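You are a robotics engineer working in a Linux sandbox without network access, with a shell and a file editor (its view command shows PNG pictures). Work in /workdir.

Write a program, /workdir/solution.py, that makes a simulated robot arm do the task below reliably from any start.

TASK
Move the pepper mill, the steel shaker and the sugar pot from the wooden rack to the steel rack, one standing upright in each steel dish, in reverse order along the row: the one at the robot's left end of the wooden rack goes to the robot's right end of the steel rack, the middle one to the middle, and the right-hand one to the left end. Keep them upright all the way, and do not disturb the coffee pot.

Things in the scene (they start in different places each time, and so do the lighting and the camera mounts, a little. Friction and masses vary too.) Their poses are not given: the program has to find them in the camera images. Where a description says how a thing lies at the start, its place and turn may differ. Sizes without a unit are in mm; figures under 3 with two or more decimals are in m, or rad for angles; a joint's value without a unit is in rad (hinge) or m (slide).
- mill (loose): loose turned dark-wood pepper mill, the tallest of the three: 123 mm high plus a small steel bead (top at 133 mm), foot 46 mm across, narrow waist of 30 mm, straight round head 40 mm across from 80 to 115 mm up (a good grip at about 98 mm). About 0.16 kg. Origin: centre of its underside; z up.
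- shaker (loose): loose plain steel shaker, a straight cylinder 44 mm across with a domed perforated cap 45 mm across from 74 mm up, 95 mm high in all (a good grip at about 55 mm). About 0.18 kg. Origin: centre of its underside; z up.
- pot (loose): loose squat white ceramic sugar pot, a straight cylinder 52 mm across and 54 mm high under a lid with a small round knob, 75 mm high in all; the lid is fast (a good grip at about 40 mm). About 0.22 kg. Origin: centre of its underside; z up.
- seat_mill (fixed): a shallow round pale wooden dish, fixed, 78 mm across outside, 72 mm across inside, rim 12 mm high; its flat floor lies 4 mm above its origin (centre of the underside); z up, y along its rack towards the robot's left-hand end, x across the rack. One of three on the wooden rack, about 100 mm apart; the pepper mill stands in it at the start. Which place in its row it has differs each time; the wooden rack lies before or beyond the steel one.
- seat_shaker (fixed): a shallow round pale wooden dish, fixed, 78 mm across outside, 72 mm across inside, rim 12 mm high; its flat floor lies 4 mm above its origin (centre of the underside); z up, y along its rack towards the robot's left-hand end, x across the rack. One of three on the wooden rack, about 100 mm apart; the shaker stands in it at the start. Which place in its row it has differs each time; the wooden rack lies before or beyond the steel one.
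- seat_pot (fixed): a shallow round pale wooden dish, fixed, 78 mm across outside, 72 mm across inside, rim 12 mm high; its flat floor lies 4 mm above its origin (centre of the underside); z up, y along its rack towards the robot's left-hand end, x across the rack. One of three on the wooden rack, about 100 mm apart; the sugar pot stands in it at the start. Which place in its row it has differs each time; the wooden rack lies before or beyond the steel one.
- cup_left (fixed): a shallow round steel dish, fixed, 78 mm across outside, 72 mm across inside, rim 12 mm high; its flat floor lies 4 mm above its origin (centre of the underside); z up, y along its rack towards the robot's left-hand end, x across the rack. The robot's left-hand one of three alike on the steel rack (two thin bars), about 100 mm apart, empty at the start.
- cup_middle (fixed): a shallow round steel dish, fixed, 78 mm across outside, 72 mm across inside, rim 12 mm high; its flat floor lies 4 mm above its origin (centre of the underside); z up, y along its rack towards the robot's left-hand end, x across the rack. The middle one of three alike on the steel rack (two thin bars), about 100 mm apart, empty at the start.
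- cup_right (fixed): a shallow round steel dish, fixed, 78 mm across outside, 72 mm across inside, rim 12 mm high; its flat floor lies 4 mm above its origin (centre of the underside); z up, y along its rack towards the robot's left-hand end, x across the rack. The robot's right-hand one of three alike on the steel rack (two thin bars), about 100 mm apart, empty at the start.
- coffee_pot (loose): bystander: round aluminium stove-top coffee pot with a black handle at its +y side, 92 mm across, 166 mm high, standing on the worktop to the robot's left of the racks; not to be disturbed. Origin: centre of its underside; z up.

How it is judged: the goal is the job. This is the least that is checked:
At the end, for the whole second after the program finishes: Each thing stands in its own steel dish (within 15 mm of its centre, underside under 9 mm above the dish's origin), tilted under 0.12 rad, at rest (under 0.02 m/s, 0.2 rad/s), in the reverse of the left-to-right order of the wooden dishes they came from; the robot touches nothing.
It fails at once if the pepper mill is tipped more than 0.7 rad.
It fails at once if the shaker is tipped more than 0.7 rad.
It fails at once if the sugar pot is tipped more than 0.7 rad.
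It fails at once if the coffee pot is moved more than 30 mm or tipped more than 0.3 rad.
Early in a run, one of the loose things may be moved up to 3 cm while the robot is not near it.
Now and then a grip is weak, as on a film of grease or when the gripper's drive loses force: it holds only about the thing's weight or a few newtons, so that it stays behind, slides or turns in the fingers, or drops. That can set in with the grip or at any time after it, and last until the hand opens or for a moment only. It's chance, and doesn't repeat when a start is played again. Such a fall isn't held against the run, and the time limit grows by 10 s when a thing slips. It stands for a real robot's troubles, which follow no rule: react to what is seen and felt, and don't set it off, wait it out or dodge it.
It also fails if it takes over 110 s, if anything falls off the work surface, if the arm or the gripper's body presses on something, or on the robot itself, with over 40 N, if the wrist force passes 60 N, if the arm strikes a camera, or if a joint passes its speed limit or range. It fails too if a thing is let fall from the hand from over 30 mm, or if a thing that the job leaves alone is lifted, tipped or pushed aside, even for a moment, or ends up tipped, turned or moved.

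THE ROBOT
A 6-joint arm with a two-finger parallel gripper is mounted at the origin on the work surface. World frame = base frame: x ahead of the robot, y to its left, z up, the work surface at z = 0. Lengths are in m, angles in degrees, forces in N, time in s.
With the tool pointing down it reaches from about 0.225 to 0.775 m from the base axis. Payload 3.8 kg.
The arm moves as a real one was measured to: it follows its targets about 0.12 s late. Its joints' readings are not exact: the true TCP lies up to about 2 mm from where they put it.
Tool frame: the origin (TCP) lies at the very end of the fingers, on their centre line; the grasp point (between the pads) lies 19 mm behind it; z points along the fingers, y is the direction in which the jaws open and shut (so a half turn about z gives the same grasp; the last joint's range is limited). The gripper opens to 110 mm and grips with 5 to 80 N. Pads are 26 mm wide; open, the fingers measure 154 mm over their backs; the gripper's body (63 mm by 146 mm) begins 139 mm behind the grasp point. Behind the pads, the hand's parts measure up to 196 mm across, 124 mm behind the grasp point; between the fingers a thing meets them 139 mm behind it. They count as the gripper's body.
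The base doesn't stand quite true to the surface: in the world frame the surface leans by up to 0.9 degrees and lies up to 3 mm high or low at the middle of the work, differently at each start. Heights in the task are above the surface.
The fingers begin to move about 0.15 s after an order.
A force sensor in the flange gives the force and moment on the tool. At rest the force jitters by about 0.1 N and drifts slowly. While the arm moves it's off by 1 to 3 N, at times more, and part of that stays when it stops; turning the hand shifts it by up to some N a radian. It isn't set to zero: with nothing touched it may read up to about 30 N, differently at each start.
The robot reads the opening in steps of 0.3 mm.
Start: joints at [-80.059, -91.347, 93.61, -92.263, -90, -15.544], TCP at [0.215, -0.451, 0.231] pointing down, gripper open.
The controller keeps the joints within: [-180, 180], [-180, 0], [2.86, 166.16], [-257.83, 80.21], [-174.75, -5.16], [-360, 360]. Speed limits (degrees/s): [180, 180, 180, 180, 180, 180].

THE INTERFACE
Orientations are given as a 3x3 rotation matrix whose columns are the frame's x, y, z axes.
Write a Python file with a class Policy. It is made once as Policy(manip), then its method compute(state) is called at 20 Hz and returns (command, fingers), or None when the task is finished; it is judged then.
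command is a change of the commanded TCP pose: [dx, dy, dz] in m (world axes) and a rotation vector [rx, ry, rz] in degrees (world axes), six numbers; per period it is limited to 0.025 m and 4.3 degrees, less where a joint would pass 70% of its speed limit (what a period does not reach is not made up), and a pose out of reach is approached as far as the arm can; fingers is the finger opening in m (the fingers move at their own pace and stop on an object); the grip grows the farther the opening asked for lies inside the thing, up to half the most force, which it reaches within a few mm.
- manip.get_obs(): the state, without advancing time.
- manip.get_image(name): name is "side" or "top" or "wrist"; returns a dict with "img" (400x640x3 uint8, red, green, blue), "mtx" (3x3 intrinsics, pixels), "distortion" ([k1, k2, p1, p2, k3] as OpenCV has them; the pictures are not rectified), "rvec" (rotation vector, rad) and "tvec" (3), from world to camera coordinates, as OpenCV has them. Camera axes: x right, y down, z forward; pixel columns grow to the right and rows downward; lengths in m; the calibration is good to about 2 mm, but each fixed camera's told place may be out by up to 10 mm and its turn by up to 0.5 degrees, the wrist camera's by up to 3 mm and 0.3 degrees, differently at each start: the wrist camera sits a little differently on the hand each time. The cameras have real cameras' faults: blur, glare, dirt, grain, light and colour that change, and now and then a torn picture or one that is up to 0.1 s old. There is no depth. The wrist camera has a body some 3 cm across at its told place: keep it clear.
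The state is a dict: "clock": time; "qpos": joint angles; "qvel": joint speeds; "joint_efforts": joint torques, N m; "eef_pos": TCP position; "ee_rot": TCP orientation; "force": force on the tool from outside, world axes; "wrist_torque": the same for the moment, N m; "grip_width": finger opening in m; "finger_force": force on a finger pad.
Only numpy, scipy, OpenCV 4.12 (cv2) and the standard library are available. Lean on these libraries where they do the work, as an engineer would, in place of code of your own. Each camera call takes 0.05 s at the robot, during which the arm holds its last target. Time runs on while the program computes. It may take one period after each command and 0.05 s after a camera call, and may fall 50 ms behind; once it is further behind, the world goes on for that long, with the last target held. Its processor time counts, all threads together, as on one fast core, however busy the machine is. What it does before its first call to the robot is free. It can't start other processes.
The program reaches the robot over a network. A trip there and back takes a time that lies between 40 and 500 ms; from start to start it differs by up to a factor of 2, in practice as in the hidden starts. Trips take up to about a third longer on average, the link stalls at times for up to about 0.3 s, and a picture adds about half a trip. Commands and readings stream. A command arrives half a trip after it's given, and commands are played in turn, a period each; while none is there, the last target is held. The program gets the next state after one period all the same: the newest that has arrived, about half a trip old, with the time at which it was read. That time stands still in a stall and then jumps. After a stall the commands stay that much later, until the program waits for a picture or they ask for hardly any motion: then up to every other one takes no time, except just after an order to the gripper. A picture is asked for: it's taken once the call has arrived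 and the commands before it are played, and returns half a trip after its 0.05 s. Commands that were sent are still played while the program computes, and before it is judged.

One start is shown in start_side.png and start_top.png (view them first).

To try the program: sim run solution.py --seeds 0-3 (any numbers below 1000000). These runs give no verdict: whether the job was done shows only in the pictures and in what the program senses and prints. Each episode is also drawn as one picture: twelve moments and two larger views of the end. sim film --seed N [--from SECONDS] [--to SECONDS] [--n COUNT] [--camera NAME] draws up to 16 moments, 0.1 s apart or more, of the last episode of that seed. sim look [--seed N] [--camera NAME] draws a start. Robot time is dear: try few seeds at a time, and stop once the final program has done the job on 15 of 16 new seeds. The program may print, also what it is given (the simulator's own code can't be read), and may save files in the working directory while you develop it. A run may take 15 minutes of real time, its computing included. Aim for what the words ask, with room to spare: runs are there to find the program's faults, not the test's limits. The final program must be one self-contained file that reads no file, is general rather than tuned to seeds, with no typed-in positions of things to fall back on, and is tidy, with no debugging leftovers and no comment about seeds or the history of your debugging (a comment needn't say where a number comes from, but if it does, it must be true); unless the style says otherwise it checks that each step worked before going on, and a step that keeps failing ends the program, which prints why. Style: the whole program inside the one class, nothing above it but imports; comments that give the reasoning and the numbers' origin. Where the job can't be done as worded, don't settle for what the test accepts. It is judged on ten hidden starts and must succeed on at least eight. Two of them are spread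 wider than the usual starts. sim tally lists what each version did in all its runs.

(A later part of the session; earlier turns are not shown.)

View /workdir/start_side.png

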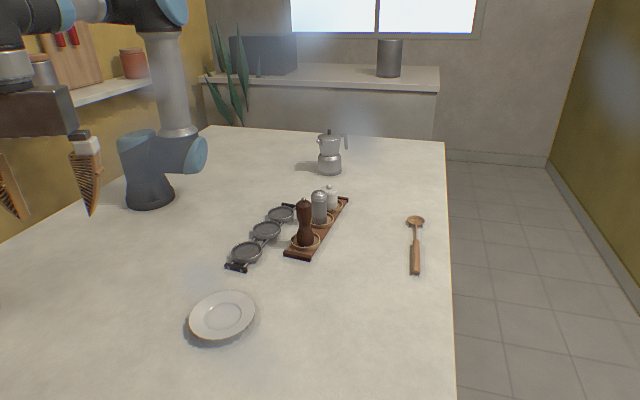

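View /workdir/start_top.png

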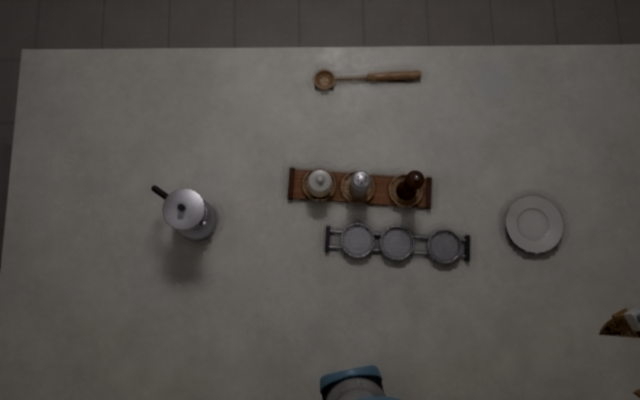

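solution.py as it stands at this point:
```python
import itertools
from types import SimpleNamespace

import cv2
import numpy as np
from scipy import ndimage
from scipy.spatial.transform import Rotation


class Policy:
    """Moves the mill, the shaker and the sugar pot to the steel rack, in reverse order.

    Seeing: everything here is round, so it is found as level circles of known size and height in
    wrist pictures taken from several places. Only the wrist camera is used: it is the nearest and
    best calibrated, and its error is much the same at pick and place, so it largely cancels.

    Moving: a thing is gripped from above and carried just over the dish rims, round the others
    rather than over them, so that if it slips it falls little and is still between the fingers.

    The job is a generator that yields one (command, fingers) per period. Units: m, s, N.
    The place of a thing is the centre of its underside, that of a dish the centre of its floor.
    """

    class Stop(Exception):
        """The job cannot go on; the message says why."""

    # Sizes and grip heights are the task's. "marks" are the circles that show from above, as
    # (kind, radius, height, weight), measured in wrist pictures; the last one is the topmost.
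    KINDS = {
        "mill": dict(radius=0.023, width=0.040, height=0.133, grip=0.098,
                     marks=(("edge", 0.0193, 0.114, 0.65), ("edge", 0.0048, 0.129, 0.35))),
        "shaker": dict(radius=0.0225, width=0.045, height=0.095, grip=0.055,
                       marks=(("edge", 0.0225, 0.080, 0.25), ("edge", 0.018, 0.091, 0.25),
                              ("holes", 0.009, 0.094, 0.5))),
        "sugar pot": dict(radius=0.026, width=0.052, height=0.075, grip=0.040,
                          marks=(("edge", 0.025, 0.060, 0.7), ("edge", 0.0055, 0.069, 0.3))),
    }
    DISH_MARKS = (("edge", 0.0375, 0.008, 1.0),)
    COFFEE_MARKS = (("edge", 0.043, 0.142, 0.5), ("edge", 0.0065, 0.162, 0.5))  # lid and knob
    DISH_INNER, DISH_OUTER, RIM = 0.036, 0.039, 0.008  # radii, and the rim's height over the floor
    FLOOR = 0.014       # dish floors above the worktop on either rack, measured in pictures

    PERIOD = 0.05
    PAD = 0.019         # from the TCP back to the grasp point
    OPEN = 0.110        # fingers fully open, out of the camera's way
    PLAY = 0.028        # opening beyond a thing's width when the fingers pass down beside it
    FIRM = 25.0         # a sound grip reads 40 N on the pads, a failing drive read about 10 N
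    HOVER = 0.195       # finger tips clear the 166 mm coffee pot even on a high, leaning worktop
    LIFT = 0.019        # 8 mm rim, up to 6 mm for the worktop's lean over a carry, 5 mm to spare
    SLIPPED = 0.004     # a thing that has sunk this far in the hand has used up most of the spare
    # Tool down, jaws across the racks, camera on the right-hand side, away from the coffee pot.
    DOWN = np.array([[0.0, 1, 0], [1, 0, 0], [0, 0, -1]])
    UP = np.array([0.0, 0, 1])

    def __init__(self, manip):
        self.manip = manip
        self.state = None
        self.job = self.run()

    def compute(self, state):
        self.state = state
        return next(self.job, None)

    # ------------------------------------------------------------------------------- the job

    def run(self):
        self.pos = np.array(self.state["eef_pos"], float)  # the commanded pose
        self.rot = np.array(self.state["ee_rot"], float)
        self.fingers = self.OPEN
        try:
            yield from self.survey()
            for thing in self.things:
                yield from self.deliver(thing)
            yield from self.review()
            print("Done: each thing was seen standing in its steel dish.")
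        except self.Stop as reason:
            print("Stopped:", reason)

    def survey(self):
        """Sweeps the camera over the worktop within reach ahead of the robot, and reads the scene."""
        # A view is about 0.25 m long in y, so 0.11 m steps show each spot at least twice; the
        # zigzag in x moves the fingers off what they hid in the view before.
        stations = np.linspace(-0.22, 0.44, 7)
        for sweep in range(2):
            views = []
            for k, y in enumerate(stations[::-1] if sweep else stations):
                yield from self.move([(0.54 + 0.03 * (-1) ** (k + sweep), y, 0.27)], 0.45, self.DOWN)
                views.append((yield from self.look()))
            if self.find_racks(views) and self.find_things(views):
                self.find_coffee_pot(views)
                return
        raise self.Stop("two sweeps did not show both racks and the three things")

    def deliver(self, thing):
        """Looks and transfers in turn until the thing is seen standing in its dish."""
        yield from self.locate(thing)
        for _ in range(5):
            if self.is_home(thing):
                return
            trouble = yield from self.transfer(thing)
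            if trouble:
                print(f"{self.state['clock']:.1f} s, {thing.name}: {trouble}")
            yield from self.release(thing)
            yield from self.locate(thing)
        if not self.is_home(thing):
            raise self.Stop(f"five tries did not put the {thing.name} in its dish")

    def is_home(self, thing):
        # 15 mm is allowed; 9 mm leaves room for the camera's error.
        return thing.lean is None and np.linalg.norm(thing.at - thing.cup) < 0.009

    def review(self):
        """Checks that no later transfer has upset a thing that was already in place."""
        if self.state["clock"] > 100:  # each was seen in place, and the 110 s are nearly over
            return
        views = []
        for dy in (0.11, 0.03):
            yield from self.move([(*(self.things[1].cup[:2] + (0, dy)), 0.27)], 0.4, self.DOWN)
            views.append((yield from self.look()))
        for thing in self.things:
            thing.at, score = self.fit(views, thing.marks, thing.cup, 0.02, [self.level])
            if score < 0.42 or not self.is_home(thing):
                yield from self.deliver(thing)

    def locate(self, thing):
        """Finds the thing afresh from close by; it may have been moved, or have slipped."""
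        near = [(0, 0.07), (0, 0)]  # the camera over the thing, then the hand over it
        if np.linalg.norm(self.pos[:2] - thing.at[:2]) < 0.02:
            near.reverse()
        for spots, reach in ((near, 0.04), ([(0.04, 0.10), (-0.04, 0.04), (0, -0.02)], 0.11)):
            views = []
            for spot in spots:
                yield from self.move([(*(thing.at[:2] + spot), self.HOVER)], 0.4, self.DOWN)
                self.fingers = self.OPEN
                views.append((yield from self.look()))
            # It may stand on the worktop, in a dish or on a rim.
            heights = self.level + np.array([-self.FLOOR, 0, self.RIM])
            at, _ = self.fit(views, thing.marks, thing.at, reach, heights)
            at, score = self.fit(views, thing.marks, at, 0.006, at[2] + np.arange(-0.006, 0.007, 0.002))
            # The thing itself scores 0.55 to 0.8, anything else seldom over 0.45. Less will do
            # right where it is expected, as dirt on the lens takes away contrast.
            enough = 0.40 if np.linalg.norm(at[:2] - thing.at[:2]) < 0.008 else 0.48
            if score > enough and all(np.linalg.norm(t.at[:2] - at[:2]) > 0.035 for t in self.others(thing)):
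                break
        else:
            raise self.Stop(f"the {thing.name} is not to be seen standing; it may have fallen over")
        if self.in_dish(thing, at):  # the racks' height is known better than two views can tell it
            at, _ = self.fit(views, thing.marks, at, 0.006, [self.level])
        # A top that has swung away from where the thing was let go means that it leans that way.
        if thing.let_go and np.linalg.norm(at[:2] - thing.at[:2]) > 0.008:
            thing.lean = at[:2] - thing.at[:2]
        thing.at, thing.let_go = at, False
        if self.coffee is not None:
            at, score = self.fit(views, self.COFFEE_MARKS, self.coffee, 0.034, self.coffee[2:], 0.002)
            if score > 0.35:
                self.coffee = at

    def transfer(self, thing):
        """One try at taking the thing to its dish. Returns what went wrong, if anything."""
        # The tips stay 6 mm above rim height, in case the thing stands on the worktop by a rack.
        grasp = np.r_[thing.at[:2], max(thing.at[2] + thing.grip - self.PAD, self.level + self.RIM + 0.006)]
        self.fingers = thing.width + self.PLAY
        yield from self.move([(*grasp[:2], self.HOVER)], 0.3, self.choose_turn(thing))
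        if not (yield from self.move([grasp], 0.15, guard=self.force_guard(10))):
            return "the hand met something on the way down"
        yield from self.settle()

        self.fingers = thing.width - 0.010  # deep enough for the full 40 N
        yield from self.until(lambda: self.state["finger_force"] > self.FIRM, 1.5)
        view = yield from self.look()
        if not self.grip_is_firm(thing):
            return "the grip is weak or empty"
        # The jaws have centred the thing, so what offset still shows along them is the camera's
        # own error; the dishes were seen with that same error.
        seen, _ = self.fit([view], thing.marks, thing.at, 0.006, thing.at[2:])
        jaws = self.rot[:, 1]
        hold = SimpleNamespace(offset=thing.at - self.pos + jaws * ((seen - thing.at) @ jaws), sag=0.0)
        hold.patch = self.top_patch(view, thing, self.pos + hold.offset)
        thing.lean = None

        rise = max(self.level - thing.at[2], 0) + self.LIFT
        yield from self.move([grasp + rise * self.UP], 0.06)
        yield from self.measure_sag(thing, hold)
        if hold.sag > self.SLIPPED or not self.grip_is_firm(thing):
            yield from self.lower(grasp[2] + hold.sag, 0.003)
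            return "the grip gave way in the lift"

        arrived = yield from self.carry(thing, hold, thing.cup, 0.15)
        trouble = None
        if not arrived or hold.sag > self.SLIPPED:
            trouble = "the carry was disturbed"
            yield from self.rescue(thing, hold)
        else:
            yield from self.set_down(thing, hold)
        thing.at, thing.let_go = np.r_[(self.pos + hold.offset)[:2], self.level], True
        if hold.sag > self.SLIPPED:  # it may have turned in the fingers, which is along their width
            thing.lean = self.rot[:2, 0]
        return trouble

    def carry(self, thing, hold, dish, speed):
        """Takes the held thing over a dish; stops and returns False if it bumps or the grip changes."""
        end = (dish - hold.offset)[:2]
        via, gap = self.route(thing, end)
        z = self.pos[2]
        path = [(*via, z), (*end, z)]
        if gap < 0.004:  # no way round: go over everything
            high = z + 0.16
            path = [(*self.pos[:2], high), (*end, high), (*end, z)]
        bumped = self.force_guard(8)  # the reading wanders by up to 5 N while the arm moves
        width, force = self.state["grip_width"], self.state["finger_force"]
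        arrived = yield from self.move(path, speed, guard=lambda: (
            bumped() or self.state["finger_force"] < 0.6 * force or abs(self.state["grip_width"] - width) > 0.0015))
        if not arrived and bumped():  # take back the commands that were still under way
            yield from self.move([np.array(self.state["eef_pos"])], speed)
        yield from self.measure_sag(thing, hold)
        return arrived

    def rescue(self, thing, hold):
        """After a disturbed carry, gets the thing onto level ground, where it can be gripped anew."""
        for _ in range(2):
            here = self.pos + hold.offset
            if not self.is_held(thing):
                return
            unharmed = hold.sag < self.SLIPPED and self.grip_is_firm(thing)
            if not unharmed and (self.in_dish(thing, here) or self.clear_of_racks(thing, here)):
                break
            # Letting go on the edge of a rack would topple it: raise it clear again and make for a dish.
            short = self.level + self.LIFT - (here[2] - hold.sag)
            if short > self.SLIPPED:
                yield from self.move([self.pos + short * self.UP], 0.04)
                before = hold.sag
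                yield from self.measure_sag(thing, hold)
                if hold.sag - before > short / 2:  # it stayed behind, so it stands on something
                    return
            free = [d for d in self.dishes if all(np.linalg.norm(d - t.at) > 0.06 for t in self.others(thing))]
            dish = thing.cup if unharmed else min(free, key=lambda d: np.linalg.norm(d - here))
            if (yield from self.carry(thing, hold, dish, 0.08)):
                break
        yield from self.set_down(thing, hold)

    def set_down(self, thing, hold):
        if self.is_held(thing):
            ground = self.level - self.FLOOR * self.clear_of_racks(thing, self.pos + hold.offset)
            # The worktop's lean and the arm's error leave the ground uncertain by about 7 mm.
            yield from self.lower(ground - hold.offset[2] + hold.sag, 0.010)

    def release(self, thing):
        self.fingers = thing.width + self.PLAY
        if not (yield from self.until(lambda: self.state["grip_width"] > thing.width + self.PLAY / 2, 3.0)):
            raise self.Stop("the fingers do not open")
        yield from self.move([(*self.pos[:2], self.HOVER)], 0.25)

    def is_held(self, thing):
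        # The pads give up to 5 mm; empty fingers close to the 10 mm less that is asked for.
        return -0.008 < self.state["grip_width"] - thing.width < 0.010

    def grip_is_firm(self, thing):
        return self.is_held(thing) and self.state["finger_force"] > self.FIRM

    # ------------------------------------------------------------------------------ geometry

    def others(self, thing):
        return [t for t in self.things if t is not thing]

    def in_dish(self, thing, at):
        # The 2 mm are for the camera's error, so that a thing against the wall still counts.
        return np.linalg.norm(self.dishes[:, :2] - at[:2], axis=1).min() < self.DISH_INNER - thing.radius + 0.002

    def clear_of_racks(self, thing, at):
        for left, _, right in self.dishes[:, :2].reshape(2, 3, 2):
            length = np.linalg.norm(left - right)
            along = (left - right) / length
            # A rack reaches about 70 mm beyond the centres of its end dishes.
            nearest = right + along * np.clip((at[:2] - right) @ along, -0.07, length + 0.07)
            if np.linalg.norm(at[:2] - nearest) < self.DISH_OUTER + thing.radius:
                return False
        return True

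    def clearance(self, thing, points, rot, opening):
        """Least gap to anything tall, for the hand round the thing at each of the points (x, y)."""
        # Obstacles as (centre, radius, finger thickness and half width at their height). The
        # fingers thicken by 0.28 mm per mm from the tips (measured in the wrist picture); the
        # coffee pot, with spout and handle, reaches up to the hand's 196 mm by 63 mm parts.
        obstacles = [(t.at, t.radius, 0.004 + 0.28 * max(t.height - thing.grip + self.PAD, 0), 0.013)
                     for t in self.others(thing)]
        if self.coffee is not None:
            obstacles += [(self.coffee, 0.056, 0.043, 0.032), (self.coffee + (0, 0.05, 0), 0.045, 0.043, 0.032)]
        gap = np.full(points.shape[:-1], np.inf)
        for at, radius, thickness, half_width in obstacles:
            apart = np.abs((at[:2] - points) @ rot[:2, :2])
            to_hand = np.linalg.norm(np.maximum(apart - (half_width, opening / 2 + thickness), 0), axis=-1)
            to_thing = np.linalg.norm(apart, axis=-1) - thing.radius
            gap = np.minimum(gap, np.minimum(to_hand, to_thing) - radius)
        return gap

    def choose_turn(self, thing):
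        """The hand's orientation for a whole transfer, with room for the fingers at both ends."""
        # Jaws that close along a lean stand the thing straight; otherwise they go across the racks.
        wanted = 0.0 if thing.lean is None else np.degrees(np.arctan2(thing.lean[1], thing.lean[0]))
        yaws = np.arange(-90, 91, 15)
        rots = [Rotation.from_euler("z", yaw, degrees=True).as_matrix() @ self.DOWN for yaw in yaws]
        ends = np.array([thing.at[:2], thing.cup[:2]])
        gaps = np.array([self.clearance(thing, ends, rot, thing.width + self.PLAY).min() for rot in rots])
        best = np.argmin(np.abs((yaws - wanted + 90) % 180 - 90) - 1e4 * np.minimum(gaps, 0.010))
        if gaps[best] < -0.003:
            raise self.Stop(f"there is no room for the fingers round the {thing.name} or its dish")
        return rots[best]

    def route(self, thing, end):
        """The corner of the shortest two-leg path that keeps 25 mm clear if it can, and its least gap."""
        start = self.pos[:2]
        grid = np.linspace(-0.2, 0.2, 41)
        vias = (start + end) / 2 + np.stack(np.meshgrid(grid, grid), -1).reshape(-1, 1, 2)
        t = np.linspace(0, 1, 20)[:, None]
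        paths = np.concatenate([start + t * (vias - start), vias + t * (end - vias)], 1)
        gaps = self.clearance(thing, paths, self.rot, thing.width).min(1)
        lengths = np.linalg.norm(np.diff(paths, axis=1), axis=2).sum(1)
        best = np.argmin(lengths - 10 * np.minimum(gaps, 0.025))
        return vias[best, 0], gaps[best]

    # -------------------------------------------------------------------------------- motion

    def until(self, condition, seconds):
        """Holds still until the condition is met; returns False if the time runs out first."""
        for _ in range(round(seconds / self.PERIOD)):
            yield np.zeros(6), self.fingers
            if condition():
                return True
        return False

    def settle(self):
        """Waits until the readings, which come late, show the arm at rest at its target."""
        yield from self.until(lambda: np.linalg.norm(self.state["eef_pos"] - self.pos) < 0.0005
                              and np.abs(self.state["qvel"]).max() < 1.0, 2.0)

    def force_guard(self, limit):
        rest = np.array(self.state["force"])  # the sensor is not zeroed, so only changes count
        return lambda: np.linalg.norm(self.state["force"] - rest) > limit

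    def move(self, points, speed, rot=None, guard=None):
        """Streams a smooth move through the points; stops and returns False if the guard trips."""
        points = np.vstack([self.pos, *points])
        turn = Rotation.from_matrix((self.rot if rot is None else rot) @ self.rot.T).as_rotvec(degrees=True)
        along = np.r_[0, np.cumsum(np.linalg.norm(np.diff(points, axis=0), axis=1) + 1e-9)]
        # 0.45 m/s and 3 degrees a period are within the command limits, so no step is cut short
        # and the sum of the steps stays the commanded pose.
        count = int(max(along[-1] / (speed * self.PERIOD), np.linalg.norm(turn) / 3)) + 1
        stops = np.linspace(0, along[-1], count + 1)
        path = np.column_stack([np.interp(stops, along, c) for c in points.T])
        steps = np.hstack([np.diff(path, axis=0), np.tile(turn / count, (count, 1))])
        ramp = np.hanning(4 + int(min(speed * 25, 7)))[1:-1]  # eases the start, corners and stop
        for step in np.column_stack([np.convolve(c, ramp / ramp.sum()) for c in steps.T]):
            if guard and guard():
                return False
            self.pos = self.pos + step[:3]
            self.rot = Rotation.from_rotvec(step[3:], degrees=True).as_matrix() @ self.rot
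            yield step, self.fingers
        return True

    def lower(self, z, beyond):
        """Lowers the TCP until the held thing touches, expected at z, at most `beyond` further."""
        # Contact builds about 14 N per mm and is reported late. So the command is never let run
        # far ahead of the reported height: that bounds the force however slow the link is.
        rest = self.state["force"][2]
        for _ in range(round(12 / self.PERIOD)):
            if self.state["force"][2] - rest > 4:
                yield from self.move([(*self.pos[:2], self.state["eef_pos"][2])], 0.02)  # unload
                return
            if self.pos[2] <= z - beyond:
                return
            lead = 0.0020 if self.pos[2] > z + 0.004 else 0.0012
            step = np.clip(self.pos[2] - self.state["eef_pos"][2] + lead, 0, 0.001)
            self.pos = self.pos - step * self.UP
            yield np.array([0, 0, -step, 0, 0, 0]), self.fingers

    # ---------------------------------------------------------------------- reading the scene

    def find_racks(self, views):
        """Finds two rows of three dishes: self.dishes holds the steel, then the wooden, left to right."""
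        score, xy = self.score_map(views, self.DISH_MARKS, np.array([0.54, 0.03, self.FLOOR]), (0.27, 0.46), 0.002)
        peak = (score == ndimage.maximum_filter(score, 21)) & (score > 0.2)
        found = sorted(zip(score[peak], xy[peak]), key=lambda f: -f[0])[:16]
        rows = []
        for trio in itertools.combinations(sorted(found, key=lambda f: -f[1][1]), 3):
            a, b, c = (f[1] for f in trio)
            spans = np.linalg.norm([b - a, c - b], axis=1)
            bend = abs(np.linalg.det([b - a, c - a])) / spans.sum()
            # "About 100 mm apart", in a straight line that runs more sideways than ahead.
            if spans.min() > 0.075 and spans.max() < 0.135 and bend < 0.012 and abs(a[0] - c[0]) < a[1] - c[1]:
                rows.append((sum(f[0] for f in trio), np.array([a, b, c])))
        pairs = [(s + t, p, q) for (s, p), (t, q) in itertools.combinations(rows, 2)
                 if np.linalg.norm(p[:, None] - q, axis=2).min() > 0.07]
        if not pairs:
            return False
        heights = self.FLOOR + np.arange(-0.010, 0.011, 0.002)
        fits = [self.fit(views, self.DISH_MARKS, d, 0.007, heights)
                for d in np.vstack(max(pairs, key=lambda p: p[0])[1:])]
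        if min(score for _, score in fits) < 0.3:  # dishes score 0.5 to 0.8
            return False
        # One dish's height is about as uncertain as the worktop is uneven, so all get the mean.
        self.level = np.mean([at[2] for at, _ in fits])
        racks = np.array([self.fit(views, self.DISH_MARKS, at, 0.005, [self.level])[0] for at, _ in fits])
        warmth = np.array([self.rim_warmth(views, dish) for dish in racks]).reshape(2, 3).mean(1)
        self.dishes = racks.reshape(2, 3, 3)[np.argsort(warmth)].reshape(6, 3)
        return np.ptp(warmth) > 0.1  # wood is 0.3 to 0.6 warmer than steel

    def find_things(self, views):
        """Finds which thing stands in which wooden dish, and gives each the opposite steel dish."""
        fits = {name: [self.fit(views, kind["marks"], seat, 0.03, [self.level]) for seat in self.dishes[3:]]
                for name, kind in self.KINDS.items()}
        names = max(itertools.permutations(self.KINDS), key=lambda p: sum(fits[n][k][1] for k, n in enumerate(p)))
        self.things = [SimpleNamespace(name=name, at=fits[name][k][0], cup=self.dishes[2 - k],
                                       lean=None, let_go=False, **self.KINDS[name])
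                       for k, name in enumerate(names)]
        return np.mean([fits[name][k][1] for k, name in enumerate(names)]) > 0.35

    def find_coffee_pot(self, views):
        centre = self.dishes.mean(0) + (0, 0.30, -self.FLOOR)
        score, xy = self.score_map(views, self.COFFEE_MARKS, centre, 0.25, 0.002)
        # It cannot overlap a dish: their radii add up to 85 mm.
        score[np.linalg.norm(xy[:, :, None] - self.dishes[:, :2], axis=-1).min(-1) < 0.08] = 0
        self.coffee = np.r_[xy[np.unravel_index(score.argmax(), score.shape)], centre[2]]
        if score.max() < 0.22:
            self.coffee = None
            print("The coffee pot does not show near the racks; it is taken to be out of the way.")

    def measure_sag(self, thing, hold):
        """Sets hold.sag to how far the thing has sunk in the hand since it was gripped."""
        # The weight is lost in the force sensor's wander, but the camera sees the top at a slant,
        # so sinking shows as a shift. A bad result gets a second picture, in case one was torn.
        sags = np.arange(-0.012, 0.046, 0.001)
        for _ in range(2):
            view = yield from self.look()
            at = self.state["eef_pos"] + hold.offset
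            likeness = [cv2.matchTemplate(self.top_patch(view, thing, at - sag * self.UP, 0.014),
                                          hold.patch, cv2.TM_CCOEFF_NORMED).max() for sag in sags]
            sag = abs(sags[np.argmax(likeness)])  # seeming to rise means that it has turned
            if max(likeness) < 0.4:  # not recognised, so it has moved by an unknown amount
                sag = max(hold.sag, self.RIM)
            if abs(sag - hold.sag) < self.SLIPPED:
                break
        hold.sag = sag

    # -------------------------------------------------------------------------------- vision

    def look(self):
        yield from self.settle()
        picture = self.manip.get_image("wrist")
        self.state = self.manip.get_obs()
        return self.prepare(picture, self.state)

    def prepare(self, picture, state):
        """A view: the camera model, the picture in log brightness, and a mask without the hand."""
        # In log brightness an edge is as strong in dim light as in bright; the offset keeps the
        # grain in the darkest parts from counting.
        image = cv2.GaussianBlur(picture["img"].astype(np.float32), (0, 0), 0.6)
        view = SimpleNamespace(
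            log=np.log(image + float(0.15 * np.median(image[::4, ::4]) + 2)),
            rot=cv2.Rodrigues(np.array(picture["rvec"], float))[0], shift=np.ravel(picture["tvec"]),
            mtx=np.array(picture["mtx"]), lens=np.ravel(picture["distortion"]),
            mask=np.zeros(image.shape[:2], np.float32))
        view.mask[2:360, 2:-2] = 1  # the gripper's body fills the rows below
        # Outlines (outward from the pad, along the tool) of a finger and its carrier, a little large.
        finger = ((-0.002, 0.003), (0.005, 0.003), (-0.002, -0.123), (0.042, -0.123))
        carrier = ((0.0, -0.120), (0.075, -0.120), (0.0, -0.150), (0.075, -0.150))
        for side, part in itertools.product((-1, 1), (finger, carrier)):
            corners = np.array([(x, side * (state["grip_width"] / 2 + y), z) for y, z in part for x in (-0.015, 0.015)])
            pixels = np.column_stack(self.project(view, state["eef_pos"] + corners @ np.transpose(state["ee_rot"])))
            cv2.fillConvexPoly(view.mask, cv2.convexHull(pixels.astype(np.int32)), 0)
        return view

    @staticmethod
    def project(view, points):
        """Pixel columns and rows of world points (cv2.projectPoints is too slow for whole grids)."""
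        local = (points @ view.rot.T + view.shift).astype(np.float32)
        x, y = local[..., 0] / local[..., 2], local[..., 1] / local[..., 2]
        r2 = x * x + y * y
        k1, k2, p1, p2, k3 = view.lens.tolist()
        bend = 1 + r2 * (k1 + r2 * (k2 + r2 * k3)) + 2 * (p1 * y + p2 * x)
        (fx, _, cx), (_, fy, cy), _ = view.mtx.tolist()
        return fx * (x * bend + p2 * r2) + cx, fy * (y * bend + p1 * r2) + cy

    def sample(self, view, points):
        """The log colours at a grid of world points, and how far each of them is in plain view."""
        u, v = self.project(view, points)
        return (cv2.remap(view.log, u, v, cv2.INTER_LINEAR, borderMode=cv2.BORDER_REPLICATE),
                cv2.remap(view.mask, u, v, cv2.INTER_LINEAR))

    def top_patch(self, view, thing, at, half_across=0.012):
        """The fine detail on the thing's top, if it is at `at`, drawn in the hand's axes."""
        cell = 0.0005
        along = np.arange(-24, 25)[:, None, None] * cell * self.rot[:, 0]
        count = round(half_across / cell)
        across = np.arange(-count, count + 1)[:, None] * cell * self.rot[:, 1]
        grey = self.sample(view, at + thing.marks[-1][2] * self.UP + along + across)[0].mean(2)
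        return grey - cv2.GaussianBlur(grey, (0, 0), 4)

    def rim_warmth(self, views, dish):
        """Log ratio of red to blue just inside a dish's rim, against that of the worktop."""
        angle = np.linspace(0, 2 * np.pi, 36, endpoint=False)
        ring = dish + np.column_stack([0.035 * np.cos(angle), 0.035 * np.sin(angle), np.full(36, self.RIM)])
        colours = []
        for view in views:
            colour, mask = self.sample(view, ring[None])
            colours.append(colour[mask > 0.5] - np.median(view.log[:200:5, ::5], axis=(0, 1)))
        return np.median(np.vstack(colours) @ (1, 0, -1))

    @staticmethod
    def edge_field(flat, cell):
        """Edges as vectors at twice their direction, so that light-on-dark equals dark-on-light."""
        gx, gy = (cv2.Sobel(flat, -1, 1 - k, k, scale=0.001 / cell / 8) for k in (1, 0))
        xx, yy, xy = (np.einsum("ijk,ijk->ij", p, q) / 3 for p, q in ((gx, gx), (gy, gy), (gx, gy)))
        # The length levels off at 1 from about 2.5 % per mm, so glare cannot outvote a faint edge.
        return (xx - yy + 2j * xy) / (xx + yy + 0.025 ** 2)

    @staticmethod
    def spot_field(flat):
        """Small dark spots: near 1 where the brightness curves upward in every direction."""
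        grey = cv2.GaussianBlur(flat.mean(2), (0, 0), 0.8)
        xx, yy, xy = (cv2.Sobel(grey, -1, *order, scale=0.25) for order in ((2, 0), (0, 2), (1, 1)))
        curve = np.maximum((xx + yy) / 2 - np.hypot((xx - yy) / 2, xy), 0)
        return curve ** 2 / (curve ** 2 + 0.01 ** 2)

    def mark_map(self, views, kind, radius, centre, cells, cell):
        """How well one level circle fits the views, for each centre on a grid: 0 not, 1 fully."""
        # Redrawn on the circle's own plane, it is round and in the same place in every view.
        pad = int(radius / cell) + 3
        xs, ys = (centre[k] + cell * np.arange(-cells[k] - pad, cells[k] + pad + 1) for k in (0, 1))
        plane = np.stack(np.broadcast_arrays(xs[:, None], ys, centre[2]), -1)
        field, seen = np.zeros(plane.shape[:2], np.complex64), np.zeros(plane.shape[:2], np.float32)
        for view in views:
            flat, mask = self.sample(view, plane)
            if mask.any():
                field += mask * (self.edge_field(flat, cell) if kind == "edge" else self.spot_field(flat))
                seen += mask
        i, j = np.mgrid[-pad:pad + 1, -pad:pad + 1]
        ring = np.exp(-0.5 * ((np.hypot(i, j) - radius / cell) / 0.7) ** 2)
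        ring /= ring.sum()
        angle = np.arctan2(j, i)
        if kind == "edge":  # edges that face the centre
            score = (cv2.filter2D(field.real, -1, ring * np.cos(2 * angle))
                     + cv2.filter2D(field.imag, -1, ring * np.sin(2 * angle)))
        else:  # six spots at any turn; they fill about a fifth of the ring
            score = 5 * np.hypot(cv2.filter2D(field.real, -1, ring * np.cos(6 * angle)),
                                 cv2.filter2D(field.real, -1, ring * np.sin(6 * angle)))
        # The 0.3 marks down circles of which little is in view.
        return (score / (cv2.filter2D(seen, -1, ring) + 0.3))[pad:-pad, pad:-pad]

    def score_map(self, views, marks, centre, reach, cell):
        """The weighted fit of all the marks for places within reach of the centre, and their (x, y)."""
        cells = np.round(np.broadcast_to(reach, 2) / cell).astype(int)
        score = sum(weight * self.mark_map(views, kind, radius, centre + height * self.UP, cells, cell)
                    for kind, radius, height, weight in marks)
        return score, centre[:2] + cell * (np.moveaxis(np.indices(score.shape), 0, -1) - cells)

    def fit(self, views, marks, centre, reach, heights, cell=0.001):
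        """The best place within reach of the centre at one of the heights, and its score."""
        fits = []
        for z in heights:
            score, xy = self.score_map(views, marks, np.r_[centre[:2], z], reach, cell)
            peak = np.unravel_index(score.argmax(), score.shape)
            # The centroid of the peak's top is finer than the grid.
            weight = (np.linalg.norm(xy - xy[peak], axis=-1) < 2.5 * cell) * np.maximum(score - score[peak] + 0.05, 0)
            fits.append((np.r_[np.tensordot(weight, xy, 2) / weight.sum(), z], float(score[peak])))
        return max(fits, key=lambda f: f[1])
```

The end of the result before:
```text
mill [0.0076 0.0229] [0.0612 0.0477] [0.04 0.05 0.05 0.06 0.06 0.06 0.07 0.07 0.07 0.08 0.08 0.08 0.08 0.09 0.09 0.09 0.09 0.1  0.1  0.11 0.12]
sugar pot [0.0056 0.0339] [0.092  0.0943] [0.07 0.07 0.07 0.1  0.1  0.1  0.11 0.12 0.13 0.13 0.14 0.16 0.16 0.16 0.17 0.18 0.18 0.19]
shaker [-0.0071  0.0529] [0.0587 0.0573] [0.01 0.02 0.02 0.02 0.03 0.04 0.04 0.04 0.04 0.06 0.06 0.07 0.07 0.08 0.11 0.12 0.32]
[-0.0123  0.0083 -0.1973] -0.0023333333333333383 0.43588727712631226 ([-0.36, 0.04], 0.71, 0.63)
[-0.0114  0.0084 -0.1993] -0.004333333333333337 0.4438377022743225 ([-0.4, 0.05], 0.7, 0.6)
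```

```bash
cd /workdir; python3 - <<'E'
s=open('solution.py').read()
def rep(a,b):
    global s
    assert s.count(a)==1,a
    s=s.replace(a,b)
rep("""            enough = 0.40 if np.linalg.norm(at[:2] - thing.at[:2]) < 0.008 else 0.48
            if score > enough and all(np.linalg.norm(t.at[:2] - at[:2]) > 0.035 for t in self.others(thing)):
                break
""","""            enough = 0.40 if np.linalg.norm(at[:2] - thing.at[:2]) < 0.008 else 0.48
            if any(np.linalg.norm(t.at[:2] - at[:2]) < 0.035 for t in self.others(thing)):
                continue
            lean = self.see_lean(views, thing, at) if score < 0.55 else None
            if score > enough or lean is not None:
                break
""")
rep("""        if self.in_dish(thing, at):  # the racks' height is known better than two views can tell it
            at, _ = self.fit(views, thing.marks, at, 0.006, [self.level])
        # A top that has swung away from where the thing was let go means that it leans that way.
        if thing.let_go and np.linalg.norm(at[:2] - thing.at[:2]) > 0.008:
            thing.lean = at[:2] - thing.at[:2]
        thing.at, thing.let_go = at, False
""","""        if lean is not None:
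            thing.lean = lean
            at[:2] -= lean * (thing.marks[0][2] - thing.grip)  # its axis at the height of the grip
        elif self.in_dish(thing, at):  # the racks' height is known better than two views can tell it
            at, _ = self.fit(views, thing.marks, at, 0.006, [self.level])
        # A slight lean does not show in the marks, but the top swings away from where it was let go.
        if lean is None and thing.let_go and np.linalg.norm(at[:2] - thing.at[:2]) > 0.008:
            thing.lean = at[:2] - thing.at[:2]
        if lean is None and self.clear_of_racks(thing, at):  # nothing there to lean on
            thing.lean = None
        thing.at, thing.let_go = at, False
""")
rep('''    def measure_sag(self''','''    def see_lean(self, views, thing, at):
        """The thing's slope (x, y) if its marks are clear but not in line, else None."""
        (body, body_score), (top, top_score) = (self.fit(views, [(*mark[:3], 1.0)], at, 0.008, at[2:])
                                                for mark in (thing.marks[0], thing.marks[-1]))
        slope = (top - body)[:2] / (thing.marks[-1][2] - thing.marks[0][2])
        # Upright things read a slope of up to about 0.2.
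        return slope if min(body_score, top_score) > 0.45 and 0.22 < np.linalg.norm(slope) < 0.7 else None

    def measure_sag(self''')
rep("""            if max(likeness) < 0.4:  # not recognised, so it has moved by an unknown amount
                sag = max(hold.sag, self.RIM)
""","""            if max(likeness) < 0.4:  # a top that is still in the hand scores 0.6 to 1
                sag = self.LOST
""")
rep("""    # Tool down, jaws""","""    LOST = 0.050        # the sag given to a thing whose top is no longer seen between the fingers
    # Tool down, jaws""")
rep("""        if not arrived and bumped():  # take back the commands that were still under way
            yield from self.move([np.array(self.state["eef_pos"])], speed)
""","""        if not arrived:
            # The commands under way run on for some centimetres. If the foot has caught, that
            # tilts the thing, and going back to where the trouble was felt stands it up again.
            yield from self.move([np.r_[self.state["eef_pos"][:2], self.pos[2]]], speed)
""")
a=s.index("    def rescue("); b=s.index("    def release(")
s=s[:a]+'''    def rescue(self, thing, hold):
        """After a disturbed carry, gets the thing onto level ground, where it can be gripped anew."""
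        for _ in range(2):
            if not self.is_hanging(thing, hold):
                return
            here = self.pos + hold.offset
            unharmed = hold.sag < self.SLIPPED and self.grip_is_firm(thing)
            if not unharmed and (self.in_dish(thing, here) or self.clear_of_racks(thing, here)):
                break
            # Letting go on the edge of a rack could topple it: raise it clear again and make for a dish.
            short = self.level + self.LIFT - (here[2] - hold.sag)
            if short > self.SLIPPED:
                if short > self.LIFT - self.RIM - 0.002:
                    yield from self.regrip(thing)  # it is down on the rack, so it cannot fall further
                before = hold.sag
                yield from self.move([self.pos + short * self.UP], 0.04)
                yield from self.measure_sag(thing, hold)
                if hold.sag - before > short / 2:  # it stayed behind
                    return
            free = [d for d in self.dishes if all(np.linalg.norm(d - t.at) > 0.06 for t in self.others(thing))]
            dish = thing.cup if unharmed else min(free, key=lambda d: np.linalg.norm(d - here))
            if (yield from self.carry(thing, hold, dish, 0.08)):
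                break
        yield from self.set_down(thing, hold)

    def regrip(self, thing):
        """Opens and shuts the fingers, too briefly and too little for the thing to topple."""
        grip, self.fingers = self.fingers, thing.width + 0.004
        yield from self.until(lambda: False, 0.15)
        self.fingers = grip
        yield from self.until(lambda: False, 0.3)

    def set_down(self, thing, hold):
        if self.is_hanging(thing, hold):
            ground = self.level - self.FLOOR * self.clear_of_racks(thing, self.pos + hold.offset)
            # The worktop's lean and the arm's error leave the ground uncertain by about 7 mm.
            yield from self.lower(ground - hold.offset[2] + hold.sag, 0.010)

'''+s[b:]
rep("""    def grip_is_firm(""","""    def is_hanging(self, thing, hold):
        \"\"\"Still in the hand, and not sunk all the way to the worktop.\"\"\"
        return self.is_held(thing) and hold.sag < self.LIFT + self.FLOOR - 0.006

    def grip_is_firm(""")
rep("""        yield from self.until(lambda: np.linalg.norm(self.state["eef_pos"] - self.pos) < 0.0005
                              and np.abs(self.state["qvel"]).max() < 1.0, 2.0)
""","""        # Under load the arm rests short of its target, so after the longest delay (a trip of
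        # 0.5 s, a stall and the arm's lag) being at rest near it will do.
        for seconds, tolerance in ((0.9, 0.0005), (1.5, 0.003)):
            if (yield from self.until(lambda: np.linalg.norm(self.state["eef_pos"] - self.pos) < tolerance
                                      and np.abs(self.state["qvel"]).max() < 1.0, seconds)):
                return
""")
rep("""        if hold.sag > self.SLIPPED or not self.grip_is_firm(thing):
            yield from self.lower(grasp[2] + hold.sag, 0.003)
""","""        if hold.sag > self.SLIPPED or not self.grip_is_firm(thing):
            # Without a clear sight of it, it may still hang there: feel the whole way down.
            yield from self.lower(grasp[2] + (hold.sag if hold.sag < self.LOST else 0), 0.003)
""")
open('solution.py','w').write(s)
E
cat solution.py devtail.py inj.py > devi.py; sim run devi.py --seeds 32-35
```

```text
seed 32: ran (93.89 s, 1.44 s of it while the program computed)
  peaks (forces smoothed over 0.04 s; joint_speed as a share of its limit): {'wrist_N': 14.68, 'joint_speed': 0.43}
  printed:
     loc 14.5 mill moved [ 0.    -0.001  0.   ] err [0.1877 0.2933 0.    ] lean None [0.69, 0.7, 0.7, 0.35]
    INJECT mill 18.45 -16 3
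     sag 21.5 0.019 39.99931552360067 0.036312 [0.5466 0.0823 0.1157]
    24.8 s, mill: the carry was disturbed
     loc 28.2 mill moved [-0.001  0.    -0.014] err [ 0.1031  0.2162 -0.014 ] lean None [0.78, 0.79, 0.1]
     loc 43.1 mill moved [-0. -0.  0.] err [-0.0004 -0.0005  0.    ] lean None [0.7, 0.71, 0.71, 0.0]
     loc 46.4 sugar pot moved [ 0. -0.  0.] err [0.1887 0.1021 0.    ] lean None [0.77, 0.77, 0.77, 0.0]
    INJECT sugar pot 50.725 -16 1000
     sag 53.6 0.045 0.16247984560095574 0.052065 [0.525  0.0047 0.0577]
    53.6 s, sugar pot: the carry was disturbed
     loc 57.0 sugar pot moved [-0.002 -0.008 -0.016] err [ 0.0845  0.0385 -0.016 ] lean None [0.5, 0.51, 0.47, 0.67, 0.0]
     loc 72.0 sugar pot moved [ 0.001 -0.     0.   ] err [ 0.0005 -0.0001  0.    ] lean None [0.72, 0.72, 0.72, 0.0]
     loc 75.0 shaker moved [ 0.    -0.001  0.   ] err [ 0.1854 -0.1066  0.    ] lean None [0.75, 0.77, 0.75, 0.0]
     loc 89.5 shaker moved [0. 0. 0.] err [-0.  0.  0.] lean None [0.74, 0.74, 0.74, 0.05]
     review [0.69, 0.78, 0.73] [1.1, 0.4, 0.8]
    Done: each thing was seen standing in its steel dish.
    log s023_3475
seed 33: ran (99.8 s, 1.65 s of it while the program computed)
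  peaks (forces smoothed over 0.04 s; joint_speed as a share of its limit): {'wrist_N': 12.87, 'joint_speed': 0.44}
  printed:
     loc 13.3 mill moved [0. 0. 0.] err [0.1617 0.1651 0.    ] lean None [0.72, 0.72, 0.72, 0.11]
    INJECT mill 16.8333 -12 1000
     sag 19.0 0.05 0.18725380610703724 0.040049999999999995 [0.615  0.0719 0.1097]
    19.0 s, mill: the carry was disturbed
     loc 21.9 mill moved [-0.01  -0.008 -0.012] err [ 0.0824  0.1092 -0.012 ] lean None [0.79, 0.8, 0.0]
     loc 33.4 mill moved [0.001 0.    0.   ] err [0.0006 0.0005 0.    ] lean None [0.72, 0.73, 0.73, 0.0]
     loc 36.0 sugar pot moved [ 0. -0.  0.] err [ 0.1515 -0.0263  0.    ] lean None [0.73, 0.73, 0.73, 0.0]
     sag 40.2 0.005 39.9988388789825 0.04806 [0.6721 0.0191 0.0517]
    42.7 s, sugar pot: the grip gave way in the lift
     loc 46.1 sugar pot moved [-0.001  0.     0.   ] err [ 0.1504 -0.0261  0.    ] lean None [0.72, 0.72, 0.72, 0.0]
    49.2 s, sugar pot: the grip is weak or empty
     loc 52.4 sugar pot moved [-0.001 -0.     0.   ] err [ 0.1489 -0.0263  0.    ] lean None [0.71, 0.72, 0.72, 0.0]
    INJECT sugar pot 56.4917 -7 3
     sag 58.4 0.009 39.99554040057774 0.047792999999999995 [0.6235 0.0272 0.0517]
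     sag 59.8 0.008 39.79848459811052 0.047792999999999995 [0.6235 0.0272 0.0607]
     sag 61.2 0.008 39.79782486410102 0.047792999999999995 [0.6775 0.0136 0.0607]
    63.3 s, sugar pot: the carry was disturbed
     loc 66.5 sugar pot moved [0.002 0.    0.   ] err [ 0.1577 -0.0317  0.    ] lean [0. 1.] [0.75, 0.76, 0.76, 0.0]
     route (array([0.5397, 0.06  ]), np.float64(0.015140788453972653)) [0.5   0.866]
     loc 80.6 sugar pot moved [0. 0. 0.] err [0.0003 0.0002 0.    ] lean None [0.65, 0.65, 0.65, 0.0]
     loc 83.3 shaker moved [-0.001 -0.001  0.   ] err [ 0.1526 -0.2232  0.    ] lean None [0.72, 0.76, 0.76, 0.0]
     loc 96.0 shaker moved [0. 0. 0.] err [-0. -0.  0.] lean None [0.73, 0.75, 0.73, 0.16]
     review [0.66, 0.74, 0.73] [0.1, 0.5, 1.0]
    Done: each thing was seen standing in its steel dish.
    log s023_662
seed 34: ran (31.12 s, 1.21 s of it while the program computed)
  peaks (forces smoothed over 0.04 s; joint_speed as a share of its limit): {'wrist_N': 8.34, 'joint_speed': 0.5}
  printed:
     loc 13.0 sugar pot moved [ 0.001 -0.     0.   ] err [-0.1563  0.2412  0.    ] lean None [0.74, 0.75, 0.75, 0.39]
    INJECT sugar pot 17.275 -7 3
     sag 21.1 0.012 40.225031860353795 0.048860999999999995 [0.5173 0.2594 0.0537]
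     sag 22.9 0.034 39.899211891822404 0.046724999999999996 [0.5173 0.2594 0.0657]
    22.9 s, sugar pot: the carry was disturbed
     loc 29.6 sugar pot moved [0. 0. 0.] err [-0.1068  0.2188  0.    ] lean [-0.  1.] [0.27, 0.33, 0.47, 0.13, 0.35, 0.35]
    Stopped: the sugar pot is not to be seen standing; it may have fallen over
    log s023_11738
seed 35: ran (85.42 s, 1.47 s of it while the program computed)
  peaks (forces smoothed over 0.04 s; joint_speed as a share of its limit): {'wrist_N': 19.68, 'joint_speed': 0.44}
  printed:
     loc 13.7 shaker moved [-0.    -0.002  0.   ] err [0.0931 0.0744 0.    ] lean None [0.72, 0.74, 0.66, 0.0]
    INJECT shaker 17.8583 -6 3
     sag 21.3 0.021 40.125823721973575 0.041117999999999995 [0.5352 0.0716 0.0633]
     sag 23.3 0.013 39.99798053484028 0.040049999999999995 [0.5352 0.0716 0.0843]
     sag 24.6 0.013 39.99794744941255 0.040049999999999995 [0.5687 0.1015 0.0843]
    29.2 s, shaker: the carry was disturbed
     loc 32.6 shaker moved [0.001 0.002 0.   ] err [0.0975 0.083  0.    ] lean [-0.  1.] [0.73, 0.73, 0.65, 0.0]
     route (array([0.5198, 0.0615]), np.float64(0.025180131937928063)) [-0. -1.]
     loc 48.5 shaker moved [0.    0.003 0.   ] err [0.0002 0.003  0.    ] lean None [0.69, 0.7, 0.62, 0.0]
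     loc 51.0 mill moved [-0.    -0.001  0.   ] err [ 0.1244 -0.1231  0.    ] lean None [0.63, 0.66, 0.6, 0.0]
    INJECT mill 54.7 -20 2
    61.7 s, mill: the carry was disturbed
     loc 64.8 mill moved [ 0. -0.  0.] err [ 0.     -0.0005  0.    ] lean None [0.67, 0.67, 0.62, 0.0]
     loc 67.7 sugar pot moved [-0.001 -0.001  0.   ] err [ 0.1436 -0.3245  0.    ] lean None [0.62, 0.63, 0.56, 0.0]
     loc 81.5 sugar pot moved [-0.002  0.     0.   ] err [-0.0017  0.0004  0.    ] lean None [0.56, 0.58, 0.49, 0.08]
     review [0.61, 0.66, 0.51] [2.0, 0.3, 3.1]
    Done: each thing was seen standing in its steel dish.
    log s023_4482
seed 32 drawn, picture: /workdir/pics/film_28_32.png
seed 33 drawn, picture: /workdir/pics/film_28_33.png
seed 34 drawn, picture: /workdir/pics/film_28_34.png
seed 35 drawn, picture: /workdir/pics/film_28_35.png
4 run
```

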